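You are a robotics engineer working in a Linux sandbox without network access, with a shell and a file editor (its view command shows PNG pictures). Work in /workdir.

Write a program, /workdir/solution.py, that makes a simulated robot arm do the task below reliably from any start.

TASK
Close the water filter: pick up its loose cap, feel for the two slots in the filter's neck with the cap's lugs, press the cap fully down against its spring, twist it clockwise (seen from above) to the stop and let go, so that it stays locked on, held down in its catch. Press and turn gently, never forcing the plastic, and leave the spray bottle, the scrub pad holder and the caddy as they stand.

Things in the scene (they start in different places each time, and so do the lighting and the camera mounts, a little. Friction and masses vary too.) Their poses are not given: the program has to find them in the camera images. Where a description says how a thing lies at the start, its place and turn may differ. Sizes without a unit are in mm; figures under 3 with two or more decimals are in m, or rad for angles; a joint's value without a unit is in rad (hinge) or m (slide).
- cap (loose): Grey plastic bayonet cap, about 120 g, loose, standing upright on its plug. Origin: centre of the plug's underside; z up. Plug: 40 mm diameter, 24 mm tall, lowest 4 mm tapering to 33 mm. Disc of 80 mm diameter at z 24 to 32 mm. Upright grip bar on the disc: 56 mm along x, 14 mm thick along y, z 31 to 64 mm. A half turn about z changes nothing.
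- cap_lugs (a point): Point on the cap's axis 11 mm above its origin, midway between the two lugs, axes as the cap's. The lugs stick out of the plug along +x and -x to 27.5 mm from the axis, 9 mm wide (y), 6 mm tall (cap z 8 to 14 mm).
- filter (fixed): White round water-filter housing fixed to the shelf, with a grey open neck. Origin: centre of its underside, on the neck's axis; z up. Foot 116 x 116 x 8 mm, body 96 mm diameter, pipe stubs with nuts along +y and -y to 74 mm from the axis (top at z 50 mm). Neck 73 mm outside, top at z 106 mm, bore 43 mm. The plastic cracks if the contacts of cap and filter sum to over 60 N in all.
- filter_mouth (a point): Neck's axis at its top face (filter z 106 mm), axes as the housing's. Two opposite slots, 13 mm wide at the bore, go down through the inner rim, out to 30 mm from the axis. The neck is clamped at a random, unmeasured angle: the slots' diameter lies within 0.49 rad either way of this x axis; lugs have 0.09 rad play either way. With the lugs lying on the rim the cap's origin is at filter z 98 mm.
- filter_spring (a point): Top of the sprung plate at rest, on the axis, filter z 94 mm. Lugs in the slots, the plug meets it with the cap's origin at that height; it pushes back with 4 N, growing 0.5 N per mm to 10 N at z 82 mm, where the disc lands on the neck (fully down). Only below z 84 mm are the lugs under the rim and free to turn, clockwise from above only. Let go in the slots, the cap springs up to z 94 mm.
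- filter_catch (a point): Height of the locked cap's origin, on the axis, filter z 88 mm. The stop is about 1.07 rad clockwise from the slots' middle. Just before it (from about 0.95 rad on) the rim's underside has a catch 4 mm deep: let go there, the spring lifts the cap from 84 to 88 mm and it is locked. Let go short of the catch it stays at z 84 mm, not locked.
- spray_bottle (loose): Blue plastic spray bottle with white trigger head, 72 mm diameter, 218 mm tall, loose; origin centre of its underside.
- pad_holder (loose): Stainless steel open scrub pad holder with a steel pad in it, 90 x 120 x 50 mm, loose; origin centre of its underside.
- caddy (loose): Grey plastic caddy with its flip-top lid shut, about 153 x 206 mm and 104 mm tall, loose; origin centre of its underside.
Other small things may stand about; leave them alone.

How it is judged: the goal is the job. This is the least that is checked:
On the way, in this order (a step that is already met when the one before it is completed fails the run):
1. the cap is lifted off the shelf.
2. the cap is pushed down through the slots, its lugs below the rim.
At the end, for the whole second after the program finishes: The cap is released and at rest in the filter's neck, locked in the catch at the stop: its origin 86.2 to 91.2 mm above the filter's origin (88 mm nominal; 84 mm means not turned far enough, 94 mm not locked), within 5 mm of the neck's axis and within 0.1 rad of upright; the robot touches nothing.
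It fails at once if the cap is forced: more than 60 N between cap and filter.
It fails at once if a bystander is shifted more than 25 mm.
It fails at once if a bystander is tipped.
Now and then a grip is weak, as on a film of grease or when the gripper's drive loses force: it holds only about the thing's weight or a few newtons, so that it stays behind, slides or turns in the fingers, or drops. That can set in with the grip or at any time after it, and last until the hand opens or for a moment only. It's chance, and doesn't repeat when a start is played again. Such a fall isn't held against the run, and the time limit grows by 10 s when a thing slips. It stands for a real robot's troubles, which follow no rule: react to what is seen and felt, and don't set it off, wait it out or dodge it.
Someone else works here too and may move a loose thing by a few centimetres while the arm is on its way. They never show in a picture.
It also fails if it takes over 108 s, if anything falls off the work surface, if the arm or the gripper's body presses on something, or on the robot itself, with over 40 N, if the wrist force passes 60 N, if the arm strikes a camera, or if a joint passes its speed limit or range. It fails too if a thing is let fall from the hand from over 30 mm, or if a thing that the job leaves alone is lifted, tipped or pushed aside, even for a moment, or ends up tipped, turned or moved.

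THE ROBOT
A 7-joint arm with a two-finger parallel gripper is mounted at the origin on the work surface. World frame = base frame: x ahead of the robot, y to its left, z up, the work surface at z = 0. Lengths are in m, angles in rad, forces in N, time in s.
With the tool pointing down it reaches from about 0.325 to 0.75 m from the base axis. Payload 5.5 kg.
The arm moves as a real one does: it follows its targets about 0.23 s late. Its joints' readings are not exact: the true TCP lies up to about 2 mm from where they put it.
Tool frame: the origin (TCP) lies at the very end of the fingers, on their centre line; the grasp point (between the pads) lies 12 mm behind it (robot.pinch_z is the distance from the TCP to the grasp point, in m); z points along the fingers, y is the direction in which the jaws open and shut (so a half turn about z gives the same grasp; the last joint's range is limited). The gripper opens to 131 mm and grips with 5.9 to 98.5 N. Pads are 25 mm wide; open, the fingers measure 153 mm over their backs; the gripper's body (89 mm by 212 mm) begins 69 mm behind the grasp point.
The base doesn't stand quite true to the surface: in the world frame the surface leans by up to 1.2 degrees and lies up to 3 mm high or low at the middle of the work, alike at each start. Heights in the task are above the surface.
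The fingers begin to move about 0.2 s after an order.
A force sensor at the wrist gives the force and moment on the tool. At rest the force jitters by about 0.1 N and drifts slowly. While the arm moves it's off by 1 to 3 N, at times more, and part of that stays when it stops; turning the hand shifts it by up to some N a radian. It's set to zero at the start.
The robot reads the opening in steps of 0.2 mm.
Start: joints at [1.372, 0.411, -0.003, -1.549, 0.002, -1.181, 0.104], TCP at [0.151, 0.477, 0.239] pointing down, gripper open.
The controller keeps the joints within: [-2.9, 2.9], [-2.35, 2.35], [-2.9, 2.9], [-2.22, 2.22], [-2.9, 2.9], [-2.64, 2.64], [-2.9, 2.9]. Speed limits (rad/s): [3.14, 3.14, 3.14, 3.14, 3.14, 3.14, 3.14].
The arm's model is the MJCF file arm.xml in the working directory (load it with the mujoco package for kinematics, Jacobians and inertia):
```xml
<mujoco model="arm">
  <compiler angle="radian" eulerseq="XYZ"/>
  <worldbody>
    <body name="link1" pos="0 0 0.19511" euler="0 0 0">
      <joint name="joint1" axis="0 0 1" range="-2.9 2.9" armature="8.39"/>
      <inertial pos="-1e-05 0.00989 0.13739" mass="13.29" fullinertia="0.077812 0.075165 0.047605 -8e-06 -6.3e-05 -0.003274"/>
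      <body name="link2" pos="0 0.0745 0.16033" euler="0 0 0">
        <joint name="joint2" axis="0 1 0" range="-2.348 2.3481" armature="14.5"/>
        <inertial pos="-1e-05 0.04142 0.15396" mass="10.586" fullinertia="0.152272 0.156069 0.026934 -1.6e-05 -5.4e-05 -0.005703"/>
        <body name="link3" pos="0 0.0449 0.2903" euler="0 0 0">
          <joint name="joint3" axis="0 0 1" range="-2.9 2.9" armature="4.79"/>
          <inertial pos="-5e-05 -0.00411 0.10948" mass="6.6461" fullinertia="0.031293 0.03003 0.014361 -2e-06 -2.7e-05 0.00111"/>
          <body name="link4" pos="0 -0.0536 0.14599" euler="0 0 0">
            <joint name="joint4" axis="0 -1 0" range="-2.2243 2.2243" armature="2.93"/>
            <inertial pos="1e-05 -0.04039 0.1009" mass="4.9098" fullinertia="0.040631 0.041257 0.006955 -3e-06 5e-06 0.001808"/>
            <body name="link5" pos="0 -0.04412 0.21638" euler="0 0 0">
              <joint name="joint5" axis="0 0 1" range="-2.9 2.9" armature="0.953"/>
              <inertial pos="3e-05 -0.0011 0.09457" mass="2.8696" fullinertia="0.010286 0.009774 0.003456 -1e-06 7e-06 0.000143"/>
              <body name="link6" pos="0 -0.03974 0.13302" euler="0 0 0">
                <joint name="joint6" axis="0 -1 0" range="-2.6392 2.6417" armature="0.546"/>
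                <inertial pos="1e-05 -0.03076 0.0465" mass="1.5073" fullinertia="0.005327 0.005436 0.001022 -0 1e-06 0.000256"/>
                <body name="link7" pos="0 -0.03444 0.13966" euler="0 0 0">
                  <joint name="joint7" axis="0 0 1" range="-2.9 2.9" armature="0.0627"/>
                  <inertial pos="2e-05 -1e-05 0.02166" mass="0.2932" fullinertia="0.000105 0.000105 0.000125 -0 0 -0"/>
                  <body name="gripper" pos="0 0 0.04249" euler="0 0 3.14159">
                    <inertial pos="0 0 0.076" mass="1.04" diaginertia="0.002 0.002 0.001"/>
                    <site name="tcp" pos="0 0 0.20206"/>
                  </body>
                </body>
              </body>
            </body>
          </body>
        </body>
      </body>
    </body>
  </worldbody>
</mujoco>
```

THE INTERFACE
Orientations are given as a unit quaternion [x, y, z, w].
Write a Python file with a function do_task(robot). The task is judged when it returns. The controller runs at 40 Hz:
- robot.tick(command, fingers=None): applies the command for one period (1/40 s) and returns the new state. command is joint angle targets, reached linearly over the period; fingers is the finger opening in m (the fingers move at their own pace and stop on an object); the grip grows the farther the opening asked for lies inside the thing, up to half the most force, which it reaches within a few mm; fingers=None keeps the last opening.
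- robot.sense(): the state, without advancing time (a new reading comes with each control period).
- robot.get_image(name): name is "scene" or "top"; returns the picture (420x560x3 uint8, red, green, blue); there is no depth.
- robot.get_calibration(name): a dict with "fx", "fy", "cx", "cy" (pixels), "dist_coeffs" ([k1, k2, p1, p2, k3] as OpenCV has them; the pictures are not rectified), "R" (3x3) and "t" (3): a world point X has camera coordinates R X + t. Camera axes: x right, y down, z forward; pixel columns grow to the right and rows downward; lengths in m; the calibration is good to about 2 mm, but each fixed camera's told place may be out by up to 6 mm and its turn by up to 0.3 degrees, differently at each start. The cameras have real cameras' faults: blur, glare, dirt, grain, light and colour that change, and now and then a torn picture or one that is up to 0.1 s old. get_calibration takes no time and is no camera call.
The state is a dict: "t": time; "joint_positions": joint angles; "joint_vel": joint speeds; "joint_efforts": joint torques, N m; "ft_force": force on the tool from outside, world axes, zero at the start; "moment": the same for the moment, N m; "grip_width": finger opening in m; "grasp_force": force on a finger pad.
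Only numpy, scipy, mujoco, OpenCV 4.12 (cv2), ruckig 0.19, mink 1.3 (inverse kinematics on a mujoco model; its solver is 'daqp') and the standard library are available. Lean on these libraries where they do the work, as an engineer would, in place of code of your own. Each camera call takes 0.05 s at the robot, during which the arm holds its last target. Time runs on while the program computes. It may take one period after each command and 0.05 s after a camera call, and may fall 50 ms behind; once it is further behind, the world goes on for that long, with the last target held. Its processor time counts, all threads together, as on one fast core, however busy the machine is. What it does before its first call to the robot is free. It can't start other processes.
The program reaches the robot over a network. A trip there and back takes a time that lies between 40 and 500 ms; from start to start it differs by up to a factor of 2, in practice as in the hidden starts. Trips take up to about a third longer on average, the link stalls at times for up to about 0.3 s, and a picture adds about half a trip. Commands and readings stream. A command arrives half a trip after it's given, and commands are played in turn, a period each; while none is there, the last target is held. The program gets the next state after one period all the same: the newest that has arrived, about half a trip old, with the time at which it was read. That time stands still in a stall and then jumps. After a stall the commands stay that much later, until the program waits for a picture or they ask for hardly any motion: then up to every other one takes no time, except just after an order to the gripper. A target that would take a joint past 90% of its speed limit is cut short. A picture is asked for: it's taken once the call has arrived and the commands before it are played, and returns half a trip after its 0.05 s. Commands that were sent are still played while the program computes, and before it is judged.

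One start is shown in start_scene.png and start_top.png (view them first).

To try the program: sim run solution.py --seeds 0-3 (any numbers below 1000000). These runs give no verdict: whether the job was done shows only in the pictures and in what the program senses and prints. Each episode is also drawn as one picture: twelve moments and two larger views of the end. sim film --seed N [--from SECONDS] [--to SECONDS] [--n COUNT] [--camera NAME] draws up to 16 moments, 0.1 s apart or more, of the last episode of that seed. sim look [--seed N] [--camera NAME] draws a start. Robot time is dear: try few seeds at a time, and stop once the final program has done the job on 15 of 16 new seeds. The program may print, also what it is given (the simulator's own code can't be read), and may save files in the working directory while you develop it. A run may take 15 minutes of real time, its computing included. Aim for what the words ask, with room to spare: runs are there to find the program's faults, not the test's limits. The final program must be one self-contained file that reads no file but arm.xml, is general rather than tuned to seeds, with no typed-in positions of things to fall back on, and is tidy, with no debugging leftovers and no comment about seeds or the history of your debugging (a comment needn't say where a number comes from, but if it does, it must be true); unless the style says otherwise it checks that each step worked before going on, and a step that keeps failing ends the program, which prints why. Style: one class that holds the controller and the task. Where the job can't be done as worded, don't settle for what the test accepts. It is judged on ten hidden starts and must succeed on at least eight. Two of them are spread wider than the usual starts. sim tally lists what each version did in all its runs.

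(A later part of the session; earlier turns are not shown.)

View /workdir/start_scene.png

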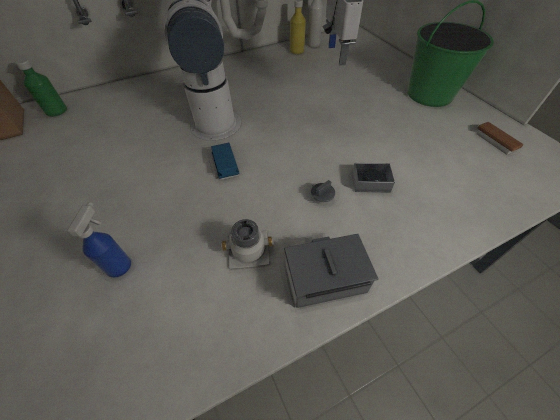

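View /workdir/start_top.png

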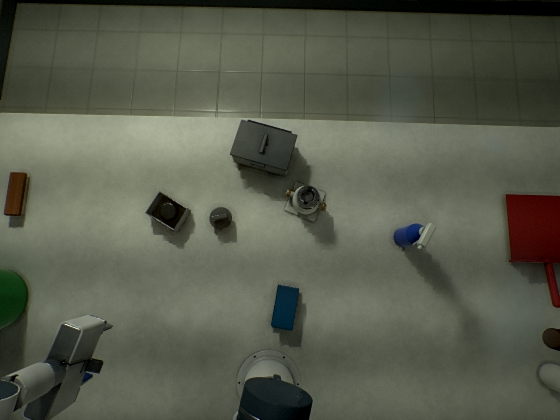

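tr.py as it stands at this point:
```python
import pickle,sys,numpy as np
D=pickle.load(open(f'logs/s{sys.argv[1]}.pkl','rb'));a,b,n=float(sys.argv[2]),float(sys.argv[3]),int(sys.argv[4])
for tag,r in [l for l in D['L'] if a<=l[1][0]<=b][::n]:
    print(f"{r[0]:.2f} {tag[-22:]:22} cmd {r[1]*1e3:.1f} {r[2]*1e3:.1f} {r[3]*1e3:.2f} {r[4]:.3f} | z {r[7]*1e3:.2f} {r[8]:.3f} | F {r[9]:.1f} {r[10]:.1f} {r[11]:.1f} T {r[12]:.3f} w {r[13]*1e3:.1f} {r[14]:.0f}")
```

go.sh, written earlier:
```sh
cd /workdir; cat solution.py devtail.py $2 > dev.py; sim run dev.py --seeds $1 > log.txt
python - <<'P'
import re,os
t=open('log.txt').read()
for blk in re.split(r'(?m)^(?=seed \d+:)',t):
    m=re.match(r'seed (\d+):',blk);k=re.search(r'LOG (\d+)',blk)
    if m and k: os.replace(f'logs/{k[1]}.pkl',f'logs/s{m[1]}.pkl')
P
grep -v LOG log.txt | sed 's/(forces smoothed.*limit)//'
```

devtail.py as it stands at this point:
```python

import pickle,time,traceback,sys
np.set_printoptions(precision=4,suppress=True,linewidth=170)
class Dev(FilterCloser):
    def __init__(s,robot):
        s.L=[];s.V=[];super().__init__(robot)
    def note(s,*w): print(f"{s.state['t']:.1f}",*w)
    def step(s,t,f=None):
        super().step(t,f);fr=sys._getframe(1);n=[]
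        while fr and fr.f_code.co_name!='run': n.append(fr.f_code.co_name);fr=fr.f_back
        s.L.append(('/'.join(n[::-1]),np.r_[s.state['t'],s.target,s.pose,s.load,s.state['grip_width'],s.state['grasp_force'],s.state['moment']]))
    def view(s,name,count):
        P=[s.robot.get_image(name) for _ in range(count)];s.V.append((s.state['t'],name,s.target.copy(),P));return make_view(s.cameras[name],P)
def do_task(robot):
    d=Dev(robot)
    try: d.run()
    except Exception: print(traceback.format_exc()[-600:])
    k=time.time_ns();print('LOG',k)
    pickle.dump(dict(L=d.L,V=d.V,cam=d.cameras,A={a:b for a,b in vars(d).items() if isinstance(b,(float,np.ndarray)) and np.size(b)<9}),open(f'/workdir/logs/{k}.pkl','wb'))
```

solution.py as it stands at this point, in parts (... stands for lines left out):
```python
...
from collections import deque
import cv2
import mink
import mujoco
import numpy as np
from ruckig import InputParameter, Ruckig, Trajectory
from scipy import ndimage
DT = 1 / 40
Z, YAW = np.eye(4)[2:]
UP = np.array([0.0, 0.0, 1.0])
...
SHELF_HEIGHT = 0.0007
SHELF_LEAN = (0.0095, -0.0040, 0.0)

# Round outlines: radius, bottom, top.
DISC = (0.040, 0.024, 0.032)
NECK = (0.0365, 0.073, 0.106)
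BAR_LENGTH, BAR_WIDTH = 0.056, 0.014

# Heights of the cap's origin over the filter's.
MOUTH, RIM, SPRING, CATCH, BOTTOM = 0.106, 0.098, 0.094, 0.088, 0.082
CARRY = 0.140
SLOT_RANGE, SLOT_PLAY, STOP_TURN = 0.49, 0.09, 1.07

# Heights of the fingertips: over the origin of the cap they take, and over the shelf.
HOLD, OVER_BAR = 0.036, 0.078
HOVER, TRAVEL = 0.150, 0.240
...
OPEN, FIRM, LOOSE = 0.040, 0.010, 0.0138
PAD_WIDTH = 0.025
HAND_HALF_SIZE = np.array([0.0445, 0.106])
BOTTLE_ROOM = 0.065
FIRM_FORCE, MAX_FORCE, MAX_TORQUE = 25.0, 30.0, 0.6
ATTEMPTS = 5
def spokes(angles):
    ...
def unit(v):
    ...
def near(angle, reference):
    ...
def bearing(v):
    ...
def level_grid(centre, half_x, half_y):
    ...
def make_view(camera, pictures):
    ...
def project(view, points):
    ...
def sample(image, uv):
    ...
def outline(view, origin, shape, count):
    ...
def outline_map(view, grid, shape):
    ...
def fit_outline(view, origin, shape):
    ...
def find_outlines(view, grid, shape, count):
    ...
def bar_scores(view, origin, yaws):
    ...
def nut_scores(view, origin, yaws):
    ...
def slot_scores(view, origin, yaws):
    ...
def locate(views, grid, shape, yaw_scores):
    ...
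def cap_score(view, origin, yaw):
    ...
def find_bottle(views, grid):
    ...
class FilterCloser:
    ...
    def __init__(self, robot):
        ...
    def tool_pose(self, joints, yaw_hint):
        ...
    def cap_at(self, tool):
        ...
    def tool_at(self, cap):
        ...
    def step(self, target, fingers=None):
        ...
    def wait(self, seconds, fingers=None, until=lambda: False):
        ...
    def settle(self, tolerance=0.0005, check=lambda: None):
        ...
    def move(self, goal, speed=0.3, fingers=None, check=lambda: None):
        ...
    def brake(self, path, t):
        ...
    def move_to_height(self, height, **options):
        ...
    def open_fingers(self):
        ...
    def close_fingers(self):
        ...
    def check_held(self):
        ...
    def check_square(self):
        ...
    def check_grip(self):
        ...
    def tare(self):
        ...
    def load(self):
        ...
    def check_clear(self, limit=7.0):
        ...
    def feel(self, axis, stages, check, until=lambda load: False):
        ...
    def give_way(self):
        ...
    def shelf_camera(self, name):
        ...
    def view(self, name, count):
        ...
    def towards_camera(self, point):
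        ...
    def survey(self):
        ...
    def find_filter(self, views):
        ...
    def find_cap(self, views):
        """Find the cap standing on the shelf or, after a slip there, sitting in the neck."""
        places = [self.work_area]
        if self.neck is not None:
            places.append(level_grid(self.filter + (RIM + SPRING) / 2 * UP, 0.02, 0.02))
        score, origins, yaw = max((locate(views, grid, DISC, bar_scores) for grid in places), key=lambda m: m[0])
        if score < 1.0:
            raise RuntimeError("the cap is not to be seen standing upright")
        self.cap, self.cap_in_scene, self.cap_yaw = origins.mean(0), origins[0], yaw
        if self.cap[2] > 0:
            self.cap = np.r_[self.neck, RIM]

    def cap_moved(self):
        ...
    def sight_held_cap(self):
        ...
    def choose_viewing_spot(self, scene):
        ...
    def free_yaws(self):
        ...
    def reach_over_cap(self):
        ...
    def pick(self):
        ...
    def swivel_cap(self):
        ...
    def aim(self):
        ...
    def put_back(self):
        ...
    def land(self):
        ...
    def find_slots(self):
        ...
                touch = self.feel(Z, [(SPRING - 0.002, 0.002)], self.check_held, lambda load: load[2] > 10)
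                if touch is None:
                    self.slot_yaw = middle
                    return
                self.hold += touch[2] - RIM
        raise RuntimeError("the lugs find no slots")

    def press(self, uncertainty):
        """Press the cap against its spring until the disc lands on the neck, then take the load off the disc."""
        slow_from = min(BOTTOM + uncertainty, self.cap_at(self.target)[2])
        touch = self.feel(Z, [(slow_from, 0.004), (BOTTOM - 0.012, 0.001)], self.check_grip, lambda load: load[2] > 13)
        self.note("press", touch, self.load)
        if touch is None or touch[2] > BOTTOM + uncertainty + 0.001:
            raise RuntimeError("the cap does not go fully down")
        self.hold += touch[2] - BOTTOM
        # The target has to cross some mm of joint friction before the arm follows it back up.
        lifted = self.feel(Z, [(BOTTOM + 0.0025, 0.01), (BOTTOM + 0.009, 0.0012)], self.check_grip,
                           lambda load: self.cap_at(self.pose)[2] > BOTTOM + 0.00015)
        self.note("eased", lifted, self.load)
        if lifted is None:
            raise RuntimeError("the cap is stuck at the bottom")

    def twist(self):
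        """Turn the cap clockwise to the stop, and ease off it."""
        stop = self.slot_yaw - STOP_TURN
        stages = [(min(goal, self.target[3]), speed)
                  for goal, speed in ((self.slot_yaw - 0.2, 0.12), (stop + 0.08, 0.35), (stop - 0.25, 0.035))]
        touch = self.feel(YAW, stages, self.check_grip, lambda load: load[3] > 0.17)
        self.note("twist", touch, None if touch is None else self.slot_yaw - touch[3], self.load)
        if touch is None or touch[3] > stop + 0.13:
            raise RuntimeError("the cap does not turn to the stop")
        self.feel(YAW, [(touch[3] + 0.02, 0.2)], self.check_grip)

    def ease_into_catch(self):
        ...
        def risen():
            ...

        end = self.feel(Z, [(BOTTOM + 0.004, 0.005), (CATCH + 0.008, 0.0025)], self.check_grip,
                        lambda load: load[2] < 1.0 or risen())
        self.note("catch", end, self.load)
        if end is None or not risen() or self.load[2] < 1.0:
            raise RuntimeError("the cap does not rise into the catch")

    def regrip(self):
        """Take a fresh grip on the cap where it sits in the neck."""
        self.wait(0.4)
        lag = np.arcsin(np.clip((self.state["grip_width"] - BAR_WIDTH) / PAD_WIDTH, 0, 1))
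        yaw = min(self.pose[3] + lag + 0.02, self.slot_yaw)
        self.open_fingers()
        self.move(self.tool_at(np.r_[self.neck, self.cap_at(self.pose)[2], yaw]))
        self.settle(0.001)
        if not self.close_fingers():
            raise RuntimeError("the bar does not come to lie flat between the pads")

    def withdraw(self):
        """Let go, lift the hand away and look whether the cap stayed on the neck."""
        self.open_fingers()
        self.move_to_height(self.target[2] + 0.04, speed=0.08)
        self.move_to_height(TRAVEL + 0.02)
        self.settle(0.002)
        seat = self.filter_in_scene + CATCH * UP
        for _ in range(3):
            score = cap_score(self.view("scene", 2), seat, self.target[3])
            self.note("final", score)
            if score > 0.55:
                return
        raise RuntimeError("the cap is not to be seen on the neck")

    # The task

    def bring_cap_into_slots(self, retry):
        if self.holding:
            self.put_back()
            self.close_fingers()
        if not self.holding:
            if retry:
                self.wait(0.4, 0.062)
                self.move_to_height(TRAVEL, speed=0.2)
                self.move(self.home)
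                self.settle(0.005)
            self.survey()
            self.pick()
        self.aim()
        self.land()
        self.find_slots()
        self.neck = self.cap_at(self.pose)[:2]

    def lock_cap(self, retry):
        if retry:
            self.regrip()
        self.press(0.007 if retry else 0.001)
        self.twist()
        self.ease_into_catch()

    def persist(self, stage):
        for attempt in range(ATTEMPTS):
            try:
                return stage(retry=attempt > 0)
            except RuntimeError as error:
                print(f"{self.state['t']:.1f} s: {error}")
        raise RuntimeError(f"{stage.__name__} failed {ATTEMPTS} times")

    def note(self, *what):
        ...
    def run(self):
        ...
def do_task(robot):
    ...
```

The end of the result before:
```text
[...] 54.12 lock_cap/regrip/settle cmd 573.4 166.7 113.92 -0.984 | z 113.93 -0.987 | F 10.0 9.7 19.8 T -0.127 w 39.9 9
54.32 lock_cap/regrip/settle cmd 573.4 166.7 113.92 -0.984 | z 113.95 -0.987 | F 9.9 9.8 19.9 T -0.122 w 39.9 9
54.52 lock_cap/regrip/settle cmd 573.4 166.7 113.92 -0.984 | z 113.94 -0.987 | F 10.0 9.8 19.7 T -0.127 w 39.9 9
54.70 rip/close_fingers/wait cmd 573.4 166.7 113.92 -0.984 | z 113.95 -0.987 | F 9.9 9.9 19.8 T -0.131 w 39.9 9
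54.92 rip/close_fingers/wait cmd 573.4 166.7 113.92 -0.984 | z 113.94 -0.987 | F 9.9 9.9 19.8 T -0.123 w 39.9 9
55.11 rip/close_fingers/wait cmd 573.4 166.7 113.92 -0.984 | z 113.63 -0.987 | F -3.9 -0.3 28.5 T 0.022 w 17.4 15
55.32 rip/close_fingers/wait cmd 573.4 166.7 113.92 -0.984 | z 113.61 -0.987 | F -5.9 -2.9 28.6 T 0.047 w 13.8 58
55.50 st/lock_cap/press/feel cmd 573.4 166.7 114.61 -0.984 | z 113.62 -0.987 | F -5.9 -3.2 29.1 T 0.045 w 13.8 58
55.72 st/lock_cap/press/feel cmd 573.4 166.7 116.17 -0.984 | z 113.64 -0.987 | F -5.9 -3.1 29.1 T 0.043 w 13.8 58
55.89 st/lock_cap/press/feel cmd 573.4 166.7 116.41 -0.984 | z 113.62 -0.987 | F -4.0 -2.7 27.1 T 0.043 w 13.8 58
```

```bash
cd /workdir; python - <<'E'
s=open('solution.py').read()
def rep(a,b):
    global s
    assert s.count(a)==1,a
    s=s.replace(a,b)
def between(a,b,new):
    global s
    i=s.index(a);j=s.index(b,i);s=s[:i]+new+s[j:]
between("    def regrip","    def withdraw","")
rep("    def press(self",'''    def regrip(self):
        """Let the cap rest in the neck and grip it afresh on its axis, so that the last joint alone turns it.

        Returns how much lower than believed the cap may be sitting.
        """
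        self.wait(0.3)
        lag = np.arcsin(np.clip((self.state["grip_width"] - BAR_WIDTH) / PAD_WIDTH, 0, 1))
        turned = self.slot_yaw - self.pose[3]
        highest = SPRING if turned - lag < 0.25 else CATCH
        lowest = SPRING if turned < 0.03 else UNDER_RIM
        yaw = min(self.pose[3] + lag + 0.02, self.slot_yaw)
        self.open_fingers()
        self.offset, self.hold = 0.0, HOLD
        self.move_to_height(highest + HOLD)
        self.move(np.r_[self.neck, highest + HOLD, yaw])
        self.settle()
        if not self.close_fingers():
            raise RuntimeError("the bar does not come to lie flat between the pads")
        return highest - lowest

    def press(self''')
rep('''        if retry:
            self.regrip()
        self.press(0.007 if retry else 0.001)
''','''        self.press(uncertainty=self.regrip() + 0.001)
''')
rep("def lock_cap(self, retry)","def lock_cap(self)")
rep("def bring_cap_into_slots(self, retry)","def bring_cap_into_slots(self)")
rep("            if retry:\n","            if not np.array_equal(self.target, self.home):\n")
rep('''        for attempt in range(ATTEMPTS):
            try:
                return stage(retry=attempt > 0)''','''        for _ in range(ATTEMPTS):
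            try:
                return stage()''')
rep("MOUTH, RIM, SPRING, CATCH, BOTTOM = 0.106, 0.098, 0.094, 0.088, 0.082","MOUTH, RIM, SPRING, CATCH, UNDER_RIM, BOTTOM = 0.106, 0.098, 0.094, 0.088, 0.084, 0.082")
rep('''            raise RuntimeError("the cap is stuck at the bottom")
''','''            raise RuntimeError("the cap is stuck at the bottom")
        self.step(self.target + 0.001 * Z)
''')
rep("touch[3] > stop + 0.13","touch[3] > stop + 0.1")
rep("touch[2] > BOTTOM + uncertainty + 0.001","touch[2] > BOTTOM + uncertainty + 0.0015")
rep("self.cap = np.r_[self.neck, RIM]","self.cap[:2] = self.neck")
open('solution.py','w').write(s)
E
sed -i 's/^    def step(s,t,f=None):/    def free_yaws(s):\n        y=super().free_yaws()\n        if len(y)<361: s.note("bottle",np.linalg.norm(s.bottle-s.cap).round(3),y[[0,-1]],s.cap_yaw)\n        return y\n&/' devtail.py
bash go.sh 9,12,24,31,26,57,58,15 | grep -v -e ' sight' -e drawn
```

```text
seed 9: ran (81.29 s, 0.53 s of it while the program computed)
  peaks : {'wrist_N': 18.0, 'joint_speed': 0.45}; upsets: ['cap was moved 22 mm at 5.7 s']
  printed:
    6.0 look 1.27 0.47 [-18.6918 -10.6734   0.    ] 0.0
    7.0 look 1.29 1.26 [0.1823 0.0203 0.    ] 0.0
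    8.9 look 0.99 0.89 [-0.5077 -0.2519  0.    ] 2.181661564992912
    19.1 aim [ 2.4832 -0.891 ] prior [-3.7022 -0.5812] offset -2.2 res 0.0
    24.4 land [442.965  163.7984 110.0362 469.687 ] [-1.1231  0.8263  8.2157 -0.0037] aimed [442.6925 163.7274] True
    24.4 s: the plug does not enter the bore
    40.1 aim [-2.5902  2.2448] prior [-3.7022 -0.5812] offset -3.1 res 0.0014
    51.1 land [447.7487 160.7757  97.8483 469.5507] [-1.3183  0.8639  5.6851  0.0044] aimed [447.7659 160.5915] True
    52.6 slot [0.4473 0.1605 0.0973 0.3657] 0.24906585039886595 [ 0.1999 -0.1638 -0.3161 -0.006 ]
    63.2 press [0.4482 0.1607 0.0819 0.2757] [-0.245   1.0288 13.473   0.0032]
    65.8 eased [0.447  0.1601 0.0822 0.276 ] [5.2322 2.0001 8.6501 0.0035]
    73.4 twist [ 0.4479  0.1607  0.0821 -0.8212] 1.0968974231697834 [3.4363 1.9047 7.9104 0.1931]
    76.6 catch [ 0.4476  0.1606  0.086  -0.8015] [4.1263 2.3171 6.7904 0.0681]
    79.4 final 1.035047472221315
    The cap is locked on.
seed 12: stopped at 12.85 s: the force at the wrist passed 60 N (12.85 s, 0.5 s of it while the program computed)
  peaks : {'wrist_N': 60.44, 'joint_speed': 0.29}
  printed:
    5.9 look 1.38 1.36 [ 0.5257 -0.5167  0.    ] -0.043633231299858244
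    7.8 look 1.23 1.21 [ 0.5088 -0.8724  0.    ] 0.0
    10.7 s: the grip went weak
seed 24: ran (66.37 s, 0.51 s of it while the program computed)
  peaks : {'wrist_N': 14.7, 'joint_speed': 0.44}; upsets: ['cap was moved 35 mm at 5.0 s']
  printed:
    0.0 bottle 0.118 [-1.587  -0.8191] 1.5707963267948966
    6.3 look 1.18 0.5 [-31.6406 -14.2582   0.    ] -0.39269908169872414
    6.3 bottle 0.121 [-1.3589 -0.4688] 1.1780972450961724
    7.4 look 1.17 1.18 [ 0.0328 -0.079   0.    ] 0.0
    9.4 look 0.74 0.59 [-1.4258  0.0618  0.    ] -0.8726646259971648
    19.7 aim [ 5.8638 -4.4336] prior [ 6.079  -4.7866] offset 6.3 res 0.0001
    27.3 land [515.3238 261.694  102.8016 500.1044] [ 2.4136 -2.0966  4.2748 -0.0185] aimed [514.872  261.8085] False
    35.5 land [517.4917 260.2925  97.9054 500.2045] [-1.3329 -0.2976  5.7647  0.0117] aimed [517.2094 260.6793] True
    37.0 slot [0.5168 0.26   0.0968 0.4019] 0.28 [ 0.4096 -0.708  -0.2328  0.0035]
    48.4 press [0.518  0.2607 0.0819 0.3114] [-3.0044 -1.3592 13.4012  0.0131]
    51.0 eased [0.5169 0.26   0.0822 0.3116] [ 2.0825  1.0516  9.3274 -0.0104]
    58.4 twist [ 0.5176  0.2605  0.0821 -0.7712] 1.0831099542196787 [0.2019 0.0297 9.3861 0.1801]
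    61.7 catch [ 0.5172  0.2603  0.086  -0.7508] [3.5019 1.9243 6.6822 0.0421]
    64.4 final 1.168345434087486
    The cap is locked on.
seed 31: ran (70.71 s, 0.5 s of it while the program computed)
  peaks : {'wrist_N': 14.47, 'joint_speed': 0.44}; upsets: ['cap was moved 18 mm at 5.5 s']
  printed:
    0.0 bottle 0.096 [-1.9334 -1.1131] 0.1308996938995747
    6.1 look 1.13 0.34 [-1.352  17.7994  0.    ] 0.0
    6.1 bottle 0.113 [-1.894  -1.1435] 0.1308996938995747
    7.1 look 1.16 1.13 [1.4704 0.0452 0.    ] -0.04363323129985823
    8.9 look 0.98 0.98 [ 1.5299 -0.0527  0.    ] -0.08726646259971646
    13.3 bottle 0.113 [-1.894  -1.1435] 0.1308996938995747
    16.6 bottle 0.113 [-1.894  -1.1435] 0.8813912722571365
    17.8 look 1.17 1.24 [1.015  0.4823 0.    ] 0.03490658503988642
    19.8 look 0.82 0.65 [0.5448 0.4506 0.    ] -0.79412480965742
    29.4 aim [-4.4219 -0.5395] prior [-3.5913 -1.3817] offset 0.1 res 0.0004
    39.5 land [588.6259 197.9098  97.9036  36.1552] [-1.6755  0.4595  5.9551  0.0024] aimed [588.5477 198.1027] True
    41.7 slot [ 0.5879  0.1983  0.0969 -0.149 ] -0.18363323129985842 [ 0.3432  0.3218 -0.1531 -0.0123]
    56.5 press [ 0.5893  0.1983  0.0819 -0.2394] [-5.0518 -1.2454 13.492  -0.0064]
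    57.0 eased [ 0.589   0.1983  0.0822 -0.2392] [ 1.959   0.9532  9.0684 -0.013 ]
    64.2 twist [ 0.588   0.1979  0.0825 -1.3215] 1.0825016466239974 [-2.9257 -0.1805 10.281   0.1827]
    66.2 catch [ 0.588   0.1979  0.086  -1.305 ] [ 0.4312  0.289   7.3385 -0.0189]
    68.8 final 0.911475754377251
    The cap is locked on.
seed 26: ran (54.93 s, 0.46 s of it while the program computed)
  peaks : {'wrist_N': 19.18, 'joint_speed': 0.43}
  printed:
    4.9 look 1.45 1.5 [-0.1432  0.2112  0.    ] 0.08726646259971638
    6.8 look 1.3 1.36 [-0.6104  0.4463  0.    ] 0.08726646259971638
    15.6 aim [5.4992 4.8179] prior [7.7037 0.3119] offset 4.2 res 0.0001
    25.3 land [ 465.1633 -181.0687   98.0131  102.3119] [-1.0195  0.3916  5.4225  0.0231] aimed [ 465.093  -181.0461] True
    26.5 slot [ 0.4647 -0.1812  0.0972  0.0272] -0.11820061220085065 [-0.1153 -0.6376  0.7946 -0.0162]
    37.1 press [ 0.4654 -0.1813  0.0819 -0.0624] [-0.301   0.3906 13.4156 -0.003 ]
    39.5 eased [ 0.4644 -0.1811  0.0822 -0.0623] [ 5.0477 -1.9793  8.6074 -0.0357]
    47.1 twist [ 0.4652 -0.1809  0.0822 -1.1582] 1.095432635561745 [3.5002 1.1927 9.1251 0.1832]
    50.2 catch [ 0.4648 -0.1806  0.0861 -1.1393] [ 4.7725 -0.7944  5.6492  0.0653]
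    53.1 final 1.0655760616567613
    The cap is locked on.
seed 57: ran (56.54 s, 0.53 s of it while the program computed)
  peaks : {'wrist_N': 12.78, 'joint_speed': 0.44}
  printed:
    4.6 look 1.23 1.27 [-5.6335  1.1739  0.    ] 0.04363323129985824
    6.5 look 1.15 1.22 [-10.3063  -0.5344   0.    ] 0.08726646259971647
    15.7 aim [-2.2357  0.9835] prior [ 0.2894 -1.7291] offset -0.2 res 0.0002
    25.5 land [ 606.2668 -256.1808   98.1053 -173.9557] [-1.0455  1.4758  5.2408  0.0118] aimed [ 606.0528 -256.4464] True
    27.0 slot [ 0.6058 -0.2562  0.097  -0.2705] -0.39453292519943295 [-0.5002 -0.3782  0.3129 -0.0147]
    38.4 press [ 0.6067 -0.2571  0.082  -0.3604] [ 0.1278  1.175  13.0716 -0.0066]
    40.9 eased [ 0.605  -0.2567  0.0822 -0.3605] [ 2.309  -1.4089  9.3355 -0.004 ]
    48.3 twist [ 0.6057 -0.2569  0.0821 -1.4467] 1.0862010801639363 [ 1.3619 -0.1215  9.4417  0.1926]
    52.0 catch [ 0.6053 -0.2566  0.086  -1.4265] [ 4.1329 -0.8321  6.5066  0.0517]
    54.7 final 0.9760366648289278
    The cap is locked on.
seed 58: ran (62.53 s, 0.49 s of it while the program computed)
  peaks : {'wrist_N': 14.45, 'joint_speed': 0.44}; upsets: ['cap was moved 17 mm at 5.0 s']
  printed:
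    0.0 bottle 0.166 [-1.9626 -0.2172] 1.1780972450961724
    6.3 look 1.36 0.75 [-10.8567 -12.9428   0.    ] 0.04363323129985819
    6.3 bottle 0.16 [-1.8127 -0.1721] 1.2217304763960306
    7.3 look 1.35 1.35 [ 0.0152 -0.0357  0.    ] -0.04363323129985819
    9.3 look 1.01 0.78 [-0.108  -0.2697  0.    ] 1.8325957145940461
    10.5 bottle 0.16 [-1.8127 -0.1721] 1.2217304763960306
    11.3 look 1.35 1.34 [-0.0229 -0.0898  0.    ] -0.04363323129985819
    22.3 aim [-1.9908 -0.6192] prior [ 0.4618 -0.6057] offset -0.2 res 0.0004
    32.3 land [530.3629  33.6229  97.8996 270.4183] [-1.6563  0.9015  6.6545 -0.0234] aimed [530.3747  33.8322] True
    34.4 slot [0.5301 0.0335 0.0972 0.1155] 0.05093414960113429 [ 0.2743  0.4947  0.3784 -0.021 ]
    45.3 press [0.5309 0.034  0.0819 0.0259] [-1.1671  1.4246 13.3437 -0.0183]
    48.2 eased [0.5295 0.0339 0.0822 0.0262] [ 4.1131  2.0749  8.7875 -0.0333]
    54.6 twist [ 0.5304  0.0339  0.0821 -1.0309] 1.0563816475973888 [2.3883 0.8093 8.9259 0.1956]
    57.8 catch [ 0.5301  0.034   0.0861 -1.0124] [4.4203 0.8789 6.9419 0.0569]
    60.6 final 1.148459918445397
    The cap is locked on.
seed 15: ran (54.98 s, 0.48 s of it while the program computed)
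  peaks : {'wrist_N': 13.85, 'joint_speed': 0.48}
  printed:
    5.7 look 1.53 1.55 [-0.0552  0.077   0.    ] 0.0
    7.5 look 1.24 1.28 [-0.9964  0.6744  0.    ] 0.08726646259971638
    16.8 aim [1.2204 0.8923] prior [ 3.9916 -2.4018] offset 2.3 res 0.0001
    26.5 land [ 620.7718 -183.5519   98.0909  117.0177] [-2.2454 -0.366   5.1871  0.0105] aimed [ 621.1364 -183.4703] True
    28.0 slot [ 0.6202 -0.1838  0.0969  0.0126] -0.10359877559829916 [-0.2716 -0.3897  0.4281 -0.0241]
    38.9 press [ 0.6208 -0.1839  0.0819 -0.0776] [-4.9939  1.1843 13.39    0.0161]
    40.8 eased [ 0.6207 -0.1838  0.0822 -0.0775] [ 1.4591 -0.6577  9.9176 -0.0235]
    47.1 twist [ 0.62   -0.1841  0.0821 -1.1329] 1.055531346652905 [-4.8825 -0.5179 10.7447  0.176 ]
    50.5 catch [ 0.6196 -0.1837  0.086  -1.1162] [ 0.6773 -1.8482  7.7    -0.0173]
    53.2 final 1.3627690588010712
    The cap is locked on.
8 run
```

```bash
cd /workdir; sim film --seed 12 --from 9.8 --to 12.85 --n 12; ls -t logs | head -3; python tr.py 31 9 17 12; python tr.py 31 44 57 16; python tr.py 9 21 24.5 8
```

```text
picture: /workdir/pics/part_0_12.png
s15.pkl
s58.pkl
s57.pkl
9.43 o_slots/pick/tare/wait cmd 587.8 -253.0 78.00 -1.894 | z 78.70 -1.894 | F -3.1 -3.1 0.1 T 0.012 w 84.9 0
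9.75 ck/move_to_height/move cmd 587.8 -253.0 76.70 -1.894 | z 78.07 -1.894 | F -0.2 -0.1 -0.3 T 0.002 w 84.9 0
10.04 ck/move_to_height/move cmd 587.8 -253.0 62.34 -1.894 | z 76.94 -1.894 | F 0.1 0.3 0.1 T 0.001 w 84.9 0
10.35 ck/move_to_height/move cmd 587.8 -253.0 47.34 -1.894 | z 64.50 -1.894 | F -0.5 0.3 -0.0 T 0.004 w 84.9 0
10.65 ck/move_to_height/move cmd 587.8 -253.0 36.04 -1.894 | z 50.58 -1.893 | F -0.3 0.0 -0.7 T -0.000 w 84.9 0
10.93 into_slots/pick/settle cmd 587.8 -253.0 36.00 -1.894 | z 38.52 -1.894 | F -0.1 -0.2 -0.7 T 0.002 w 84.9 0
11.22 ick/close_fingers/wait cmd 587.8 -253.0 36.00 -1.894 | z 36.54 -1.894 | F -0.2 -0.1 -0.1 T -0.002 w 84.9 0
11.55 ick/close_fingers/wait cmd 587.8 -253.0 36.00 -1.894 | z 36.15 -1.894 | F 0.0 -0.1 -0.1 T -0.003 w 59.5 0
11.84 ick/close_fingers/wait cmd 587.8 -253.0 36.00 -1.894 | z 36.13 -1.894 | F -0.0 0.2 0.8 T 0.001 w 54.5 49
12.14 ick/close_fingers/wait cmd 587.8 -253.0 36.00 -1.894 | z 36.12 -1.894 | F -0.1 -0.6 1.3 T -0.001 w 54.5 49
12.44 ick/close_fingers/wait cmd 587.8 -253.0 36.00 -1.894 | z 36.14 -1.894 | F 0.0 -0.5 1.8 T -0.000 w 54.5 49
12.74 ick/close_fingers/wait cmd 587.8 -253.0 36.00 -1.894 | z 36.14 -1.894 | F -0.2 -0.7 2.0 T 0.005 w 54.5 49
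13.03 ick/close_fingers/wait cmd 587.8 -253.0 36.00 -1.894 | z 36.12 -1.894 | F 0.5 -1.0 3.0 T -0.006 w 54.5 49
13.35 s/pick/swivel_cap/move cmd 587.8 -253.0 36.00 -1.892 | z 36.13 -1.894 | F 0.6 -1.0 3.0 T -0.005 w 54.5 49
13.62 s/pick/swivel_cap/move cmd 587.8 -253.0 36.00 -1.716 | z 36.12 -1.893 | F 0.4 -0.9 3.3 T -0.012 w 54.5 49
13.94 s/pick/swivel_cap/move cmd 587.8 -253.0 36.00 -1.317 | z 36.14 -1.821 | F 0.1 -0.4 3.5 T -0.014 w 54.5 49
14.24 s/pick/swivel_cap/move cmd 587.8 -253.0 36.00 -1.145 | z 36.14 -1.515 | F -0.3 -0.8 3.3 T 0.001 w 54.5 49
14.53 pick/swivel_cap/settle cmd 587.8 -253.0 36.00 -1.144 | z 36.14 -1.233 | F -0.7 0.1 3.8 T 0.021 w 54.5 49
14.84 s/pick/swivel_cap/wait cmd 587.8 -253.0 36.00 -1.144 | z 36.11 -1.151 | F -0.1 -0.2 3.1 T 0.019 w 54.5 49
15.14 s/pick/swivel_cap/wait cmd 587.8 -253.0 36.00 -1.144 | z 35.86 -1.144 | F 0.4 -0.9 -0.4 T 0.026 w 59.7 0
15.45 s/pick/swivel_cap/wait cmd 587.8 -253.0 36.00 -1.144 | z 35.43 -1.144 | F -0.1 -0.4 -0.3 T 0.033 w 84.9 0
15.74 ap/move_to_height/move cmd 587.8 -253.0 41.32 -1.144 | z 35.48 -1.144 | F -0.2 -0.3 -0.3 T 0.034 w 84.9 0
16.02 ap/move_to_height/move cmd 587.8 -253.0 92.90 -1.144 | z 35.48 -1.144 | F 0.2 -0.4 -0.1 T 0.031 w 84.9 0
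16.35 ap/move_to_height/move cmd 587.8 -253.0 144.61 -1.144 | z 77.33 -1.143 | F -0.6 0.5 -0.5 T 0.036 w 84.9 0
16.64 ck/reach_over_cap/move cmd 587.5 -253.1 150.00 -1.145 | z 131.20 -1.142 | F 1.0 -0.8 0.1 T 0.024 w 84.9 0
16.94 ck/reach_over_cap/move cmd 578.0 -253.4 150.00 -1.322 | z 147.29 -1.144 | F -0.7 -0.1 -0.4 T 0.038 w 83.7 0
44.01 _slots/find_slots/feel cmd 588.5 198.1 129.55 -0.239 | z 130.27 -0.239 | F 0.6 0.2 -0.3 T -0.002 w 13.8 49
44.42 _slots/find_slots/feel cmd 588.5 198.1 128.75 -0.239 | z 129.81 -0.239 | F -0.2 0.4 3.7 T -0.004 w 13.8 49
44.82 _slots/find_slots/feel cmd 588.5 198.1 127.95 -0.239 | z 128.71 -0.239 | F -0.3 0.3 4.3 T 0.004 w 13.8 49
45.21 grip/open_fingers/wait cmd 588.5 198.1 127.90 -0.239 | z 128.01 -0.239 | F -0.1 0.9 4.9 T 0.006 w 13.8 49
45.62 grip/open_fingers/wait cmd 588.5 198.1 127.90 -0.239 | z 127.28 -0.239 | F 0.5 0.4 1.3 T -0.008 w 33.0 0
45.98 t/lock_cap/regrip/move cmd 588.5 198.3 130.00 -0.239 | z 127.32 -0.239 | F 0.8 0.6 1.3 T -0.014 w 40.0 0
46.42 lock_cap/regrip/settle cmd 588.6 198.5 130.00 -0.239 | z 127.32 -0.239 | F 0.6 0.3 1.4 T -0.010 w 40.0 0
46.81 lock_cap/regrip/settle cmd 588.6 198.5 130.00 -0.239 | z 128.42 -0.239 | F 0.6 0.3 1.1 T -0.003 w 40.0 0
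47.21 rip/close_fingers/wait cmd 588.6 198.5 130.00 -0.239 | z 129.85 -0.239 | F 0.4 -0.0 1.2 T -0.000 w 40.0 0
47.58 rip/close_fingers/wait cmd 588.6 198.5 130.00 -0.239 | z 129.96 -0.239 | F 0.4 -0.2 1.2 T -0.011 w 13.8 49
48.00 st/lock_cap/press/feel cmd 588.6 198.5 129.00 -0.239 | z 129.96 -0.239 | F 0.5 -0.2 1.1 T 0.000 w 13.8 49
48.41 st/lock_cap/press/feel cmd 588.6 198.5 127.40 -0.239 | z 129.98 -0.239 | F 0.6 -0.1 1.0 T -0.002 w 13.8 49
48.81 st/lock_cap/press/feel cmd 588.6 198.5 125.80 -0.239 | z 129.92 -0.239 | F -4.6 -1.5 4.2 T 0.040 w 13.8 49
49.22 st/lock_cap/press/feel cmd 588.2 198.4 124.20 -0.239 | z 129.10 -0.239 | F -5.0 -1.7 5.5 T 0.013 w 13.8 49
49.62 st/lock_cap/press/feel cmd 587.9 198.3 122.60 -0.239 | z 127.56 -0.239 | F -5.0 -1.3 6.3 T 0.004 w 13.8 49
50.00 st/lock_cap/press/feel cmd 587.7 198.2 121.00 -0.239 | z 126.21 -0.239 | F -4.5 -1.1 6.8 T -0.002 w 13.8 49
50.39 st/lock_cap/press/feel cmd 587.6 198.2 119.40 -0.239 | z 124.77 -0.239 | F -4.2 -0.9 7.4 T 0.003 w 13.8 49
50.81 st/lock_cap/press/feel cmd 587.5 198.2 118.70 -0.239 | z 123.24 -0.239 | F -3.9 -1.1 7.8 T 0.004 w 13.8 49
51.21 st/lock_cap/press/feel cmd 587.4 198.2 118.30 -0.239 | z 122.59 -0.240 | F -4.5 -1.1 8.3 T 0.012 w 13.8 49
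51.61 st/lock_cap/press/feel cmd 587.4 198.1 117.90 -0.239 | z 122.23 -0.240 | F -4.2 -1.2 8.6 T 0.005 w 13.8 49
52.02 st/lock_cap/press/feel cmd 587.3 198.1 117.50 -0.239 | z 121.85 -0.240 | F -4.3 -0.9 8.5 T 0.006 w 13.8 49
52.40 st/lock_cap/press/feel cmd 587.3 198.1 117.10 -0.239 | z 121.56 -0.240 | F -4.1 -0.9 8.8 T 0.001 w 13.8 49
52.82 st/lock_cap/press/feel cmd 587.3 198.1 116.70 -0.239 | z 121.13 -0.240 | F -3.9 -0.6 9.1 T 0.002 w 13.8 49
53.09 st/lock_cap/press/feel cmd 587.3 198.1 116.30 -0.239 | z 120.84 -0.240 | F -4.1 -0.7 9.2 T 0.004 w 13.8 49
53.62 st/lock_cap/press/feel cmd 587.3 198.1 115.90 -0.239 | z 120.42 -0.240 | F -4.2 -0.8 9.7 T 0.004 w 13.8 49
54.02 st/lock_cap/press/feel cmd 587.3 198.1 115.50 -0.239 | z 120.00 -0.240 | F -4.3 -0.9 9.6 T 0.008 w 13.8 49
54.42 st/lock_cap/press/feel cmd 587.3 198.1 115.10 -0.239 | z 119.61 -0.240 | F -4.5 -0.8 10.2 T 0.007 w 13.8 49
54.79 st/lock_cap/press/feel cmd 587.3 198.1 114.70 -0.239 | z 119.26 -0.240 | F -4.6 -1.0 10.4 T 0.008 w 13.8 49
55.18 st/lock_cap/press/feel cmd 587.2 198.1 114.30 -0.239 | z 118.92 -0.239 | F -4.2 -1.6 10.7 T -0.011 w 13.8 49
55.62 st/lock_cap/press/feel cmd 587.2 198.1 113.90 -0.239 | z 118.49 -0.239 | F -4.4 -1.4 11.1 T -0.003 w 13.8 49
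55.99 st/lock_cap/press/feel cmd 587.2 198.1 113.50 -0.239 | z 118.15 -0.239 | F -4.5 -1.2 11.2 T -0.006 w 13.8 49
56.41 st/lock_cap/press/feel cmd 587.2 198.1 113.10 -0.239 | z 117.93 -0.239 | F -4.9 -1.1 13.0 T -0.005 w 13.8 49
56.82 st/lock_cap/press/feel cmd 587.2 198.1 120.56 -0.239 | z 117.93 -0.239 | F -2.6 -0.4 12.2 T -0.016 w 13.8 49
21.02 p_into_slots/land/move cmd 441.0 166.1 176.00 0.383 | z 174.18 -0.147 | F 0.2 -1.4 -0.9 T 0.022 w 13.8 49
21.23 p_into_slots/land/move cmd 444.3 165.0 176.00 0.467 | z 174.12 0.082 | F -0.1 -0.1 -1.0 T 0.014 w 13.8 49
21.42 into_slots/land/settle cmd 444.7 164.7 176.00 0.469 | z 174.14 0.281 | F -0.7 -0.4 -0.0 T 0.015 w 13.8 49
21.62 into_slots/land/settle cmd 444.7 164.7 176.00 0.469 | z 174.07 0.421 | F -0.3 0.1 -0.6 T 0.019 w 13.8 49
21.82 into_slots/land/settle cmd 444.7 164.7 176.00 0.469 | z 174.66 0.461 | F 0.0 0.2 0.3 T 0.010 w 13.8 49
22.02 nd/move_to_height/move cmd 444.7 164.7 172.99 0.469 | z 175.59 0.469 | F -0.1 -0.1 -0.2 T 0.006 w 13.8 49
22.22 nd/move_to_height/move cmd 444.7 164.7 165.00 0.469 | z 175.75 0.470 | F -0.1 0.2 -0.2 T 0.006 w 13.8 28
22.42 nd/move_to_height/move cmd 444.7 164.7 157.00 0.469 | z 172.98 0.470 | F 0.4 0.4 0.3 T 0.003 w 14.0 7
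22.62 nd/move_to_height/move cmd 444.7 164.7 149.01 0.469 | z 164.63 0.470 | F -0.0 -0.2 0.0 T 0.013 w 14.0 7
22.82 nd/move_to_height/move cmd 444.7 164.7 146.00 0.469 | z 156.21 0.470 | F -0.5 -0.4 0.3 T 0.015 w 14.0 7
23.02 into_slots/land/settle cmd 444.7 164.7 146.00 0.469 | z 148.95 0.470 | F -0.2 0.2 -0.4 T 0.009 w 14.0 7
23.23 into_slots/land/settle cmd 444.7 164.7 146.00 0.469 | z 146.63 0.470 | F -0.2 -0.3 -0.4 T 0.009 w 14.0 7
23.43 o_slots/land/tare/wait cmd 444.7 164.7 146.00 0.469 | z 146.25 0.470 | F -0.1 0.2 0.4 T 0.001 w 14.0 7
23.62 p_into_slots/land/feel cmd 444.7 164.7 145.87 0.469 | z 146.15 0.470 | F -0.1 -0.1 0.6 T 0.000 w 14.0 7
23.82 p_into_slots/land/feel cmd 444.7 164.7 145.38 0.469 | z 146.11 0.470 | F 0.0 -0.2 1.4 T 0.004 w 13.8 49
24.02 p_into_slots/land/wait cmd 444.7 164.7 146.04 0.469 | z 146.01 0.469 | F -0.6 0.9 3.6 T -0.013 w 13.8 49
24.23 p_into_slots/land/wait cmd 444.7 164.7 146.04 0.469 | z 145.82 0.469 | F -1.2 0.9 8.2 T -0.002 w 13.8 49
24.42 ck/move_to_height/move cmd 444.7 164.7 146.05 0.469 | z 145.83 0.469 | F -1.2 0.8 8.2 T -0.005 w 13.8 49
```

View /workdir/pics/part_0_12.png

```bash
cd /workdir; ls pics/film*_31.png pics/film*_24.png; sim tally | tail -4; python tr.py 24 26.5 36 12
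```

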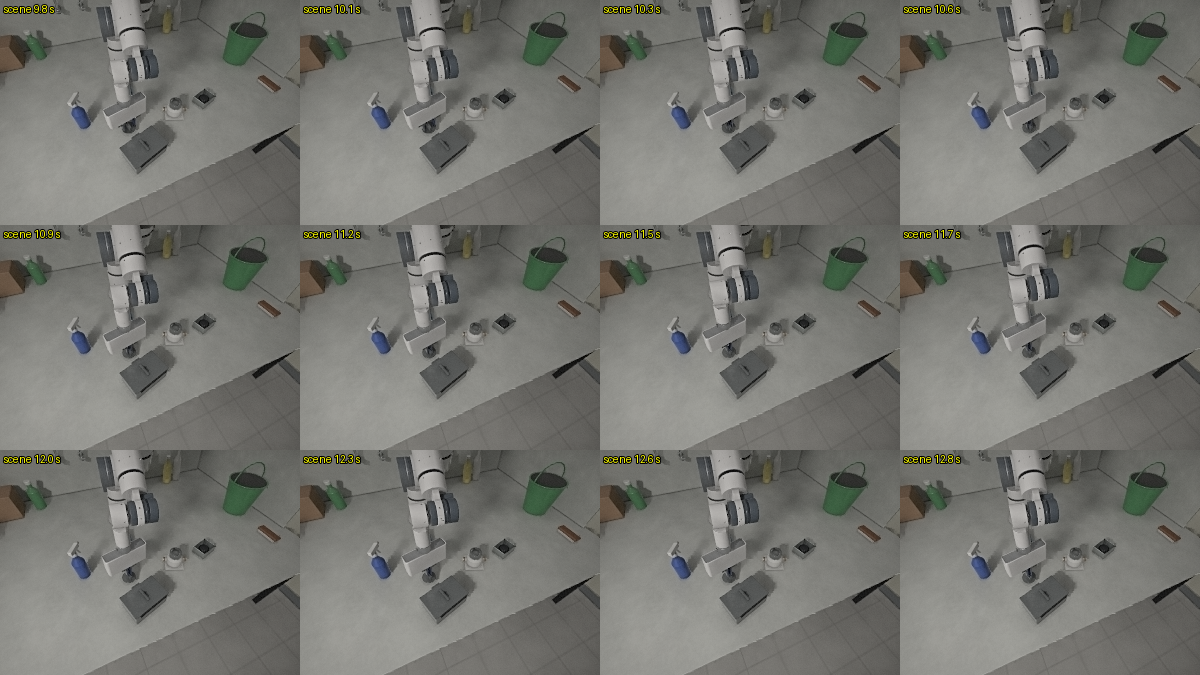

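```text
pics/film_44_24.png
pics/film_44_31.png
version 10, dev.py: 1 runs, on seeds 0; peak wrist force 15 N, highest fall 0 mm, largest shift of a thing to be left alone 0 mm
version 11, dev.py: 8 runs, on seeds 5-6,9-14; peak wrist force 30 N, highest fall 0 mm, largest shift of a thing to be left alone 0 mm
version 12, dev.py: 8 runs, on seeds 9,12,15,24,26,31,57-58; peak wrist force 60 N, highest fall 1 mm, largest shift of a thing to be left alone 0 mm
The program as it stands hasn't run.
26.52 p_into_slots/land/feel cmd 509.4 258.8 138.50 0.500 | z 139.50 0.500 | F 0.3 -0.4 0.7 T 0.005 w 13.8 49
26.81 p_into_slots/land/feel cmd 509.4 258.8 137.75 0.500 | z 138.94 0.500 | F 1.3 -1.3 2.3 T 0.001 w 13.8 49
27.12 p_into_slots/land/wait cmd 509.4 258.8 138.80 0.500 | z 138.30 0.500 | F 2.3 -2.1 4.3 T -0.017 w 13.8 49
27.41 p_into_slots/land/move cmd 509.5 258.8 139.44 0.500 | z 138.27 0.500 | F 2.4 -2.2 4.2 T -0.016 w 13.8 49
27.70 into_slots/land/settle cmd 509.8 258.7 141.80 0.500 | z 138.32 0.499 | F 4.2 -1.9 3.2 T -0.057 w 13.8 49
28.02 into_slots/land/settle cmd 509.8 258.7 141.80 0.500 | z 138.70 0.499 | F 6.5 -1.2 4.0 T -0.066 w 13.8 49
28.31 into_slots/land/settle cmd 509.8 258.7 141.80 0.500 | z 138.84 0.499 | F 6.5 -1.0 3.7 T -0.064 w 13.8 49
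28.62 into_slots/land/settle cmd 509.8 258.7 141.80 0.500 | z 138.84 0.499 | F 6.5 -1.0 3.6 T -0.067 w 13.8 49
28.91 into_slots/land/settle cmd 509.8 258.7 141.80 0.500 | z 138.83 0.499 | F 6.5 -1.0 3.7 T -0.067 w 13.8 49
29.12 p_into_slots/land/move cmd 510.4 258.3 141.80 0.500 | z 138.86 0.500 | F 6.5 -0.9 3.5 T -0.064 w 13.8 49
29.52 into_slots/land/settle cmd 511.7 257.7 141.80 0.500 | z 138.88 0.499 | F 6.4 -1.0 3.2 T -0.065 w 13.8 49
29.80 into_slots/land/settle cmd 511.7 257.7 141.80 0.500 | z 139.69 0.502 | F 2.5 -1.1 1.2 T -0.023 w 13.8 49
30.11 into_slots/land/settle cmd 511.7 257.7 141.80 0.500 | z 140.43 0.502 | F 0.0 -0.4 -0.4 T 0.006 w 13.8 49
30.42 into_slots/land/settle cmd 511.7 257.7 141.80 0.500 | z 140.78 0.500 | F -0.4 -0.2 -0.2 T 0.000 w 13.8 49
30.70 p_into_slots/land/feel cmd 511.7 257.7 141.68 0.500 | z 140.86 0.500 | F -0.1 0.0 0.2 T 0.000 w 13.8 49
31.00 p_into_slots/land/feel cmd 511.7 257.7 140.93 0.500 | z 141.54 0.500 | F 0.2 -0.1 -0.1 T 0.008 w 13.8 49
31.28 p_into_slots/land/feel cmd 511.7 257.7 140.18 0.500 | z 141.70 0.499 | F 0.3 0.2 -0.4 T -0.002 w 13.8 49
31.62 p_into_slots/land/feel cmd 511.7 257.7 139.43 0.500 | z 141.72 0.500 | F 0.3 0.2 -0.4 T 0.005 w 13.8 49
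31.91 p_into_slots/land/feel cmd 511.7 257.7 138.68 0.500 | z 141.71 0.500 | F 0.1 -0.2 -0.2 T 0.006 w 13.8 49
32.22 p_into_slots/land/feel cmd 511.7 257.7 137.93 0.500 | z 140.22 0.500 | F 0.6 0.1 0.3 T -0.002 w 13.8 49
32.51 p_into_slots/land/feel cmd 511.7 257.7 137.18 0.500 | z 138.37 0.500 | F 0.1 -0.2 -0.1 T 0.009 w 13.8 49
32.82 p_into_slots/land/feel cmd 511.7 257.7 136.43 0.500 | z 137.51 0.500 | F -0.1 -0.4 0.3 T 0.011 w 13.8 49
33.10 p_into_slots/land/feel cmd 511.7 257.7 135.68 0.500 | z 136.76 0.500 | F -0.2 -0.1 0.1 T 0.003 w 13.8 49
33.41 p_into_slots/land/feel cmd 511.7 257.7 134.98 0.500 | z 135.99 0.500 | F -0.2 0.0 -0.1 T 0.001 w 13.8 49
33.72 p_into_slots/land/feel cmd 511.7 257.7 134.68 0.500 | z 135.23 0.500 | F -0.0 -0.2 0.2 T 0.001 w 13.8 49
34.02 p_into_slots/land/feel cmd 511.7 257.7 134.38 0.500 | z 134.86 0.500 | F 0.2 -0.1 0.1 T 0.002 w 13.8 49
34.32 p_into_slots/land/feel cmd 511.7 257.7 134.08 0.500 | z 134.53 0.500 | F 0.1 0.0 0.2 T 0.001 w 13.8 49
34.62 p_into_slots/land/feel cmd 511.7 257.7 133.78 0.500 | z 134.25 0.500 | F 0.2 -0.1 0.3 T 0.009 w 13.8 49
34.88 p_into_slots/land/feel cmd 511.7 257.7 133.48 0.500 | z 134.01 0.500 | F 0.0 -0.2 0.6 T 0.000 w 13.8 49
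35.21 p_into_slots/land/wait cmd 511.7 257.7 133.91 0.500 | z 133.89 0.500 | F -0.8 -0.0 3.6 T 0.005 w 13.8 49
35.51 p_into_slots/land/wait cmd 511.7 257.7 133.91 0.500 | z 133.84 0.500 | F -1.4 -0.2 5.7 T 0.010 w 13.8 49
35.81 _slots/find_slots/feel cmd 511.7 257.8 133.51 0.477 | z 133.84 0.500 | F -1.2 -0.3 5.8 T 0.006 w 13.8 49
```

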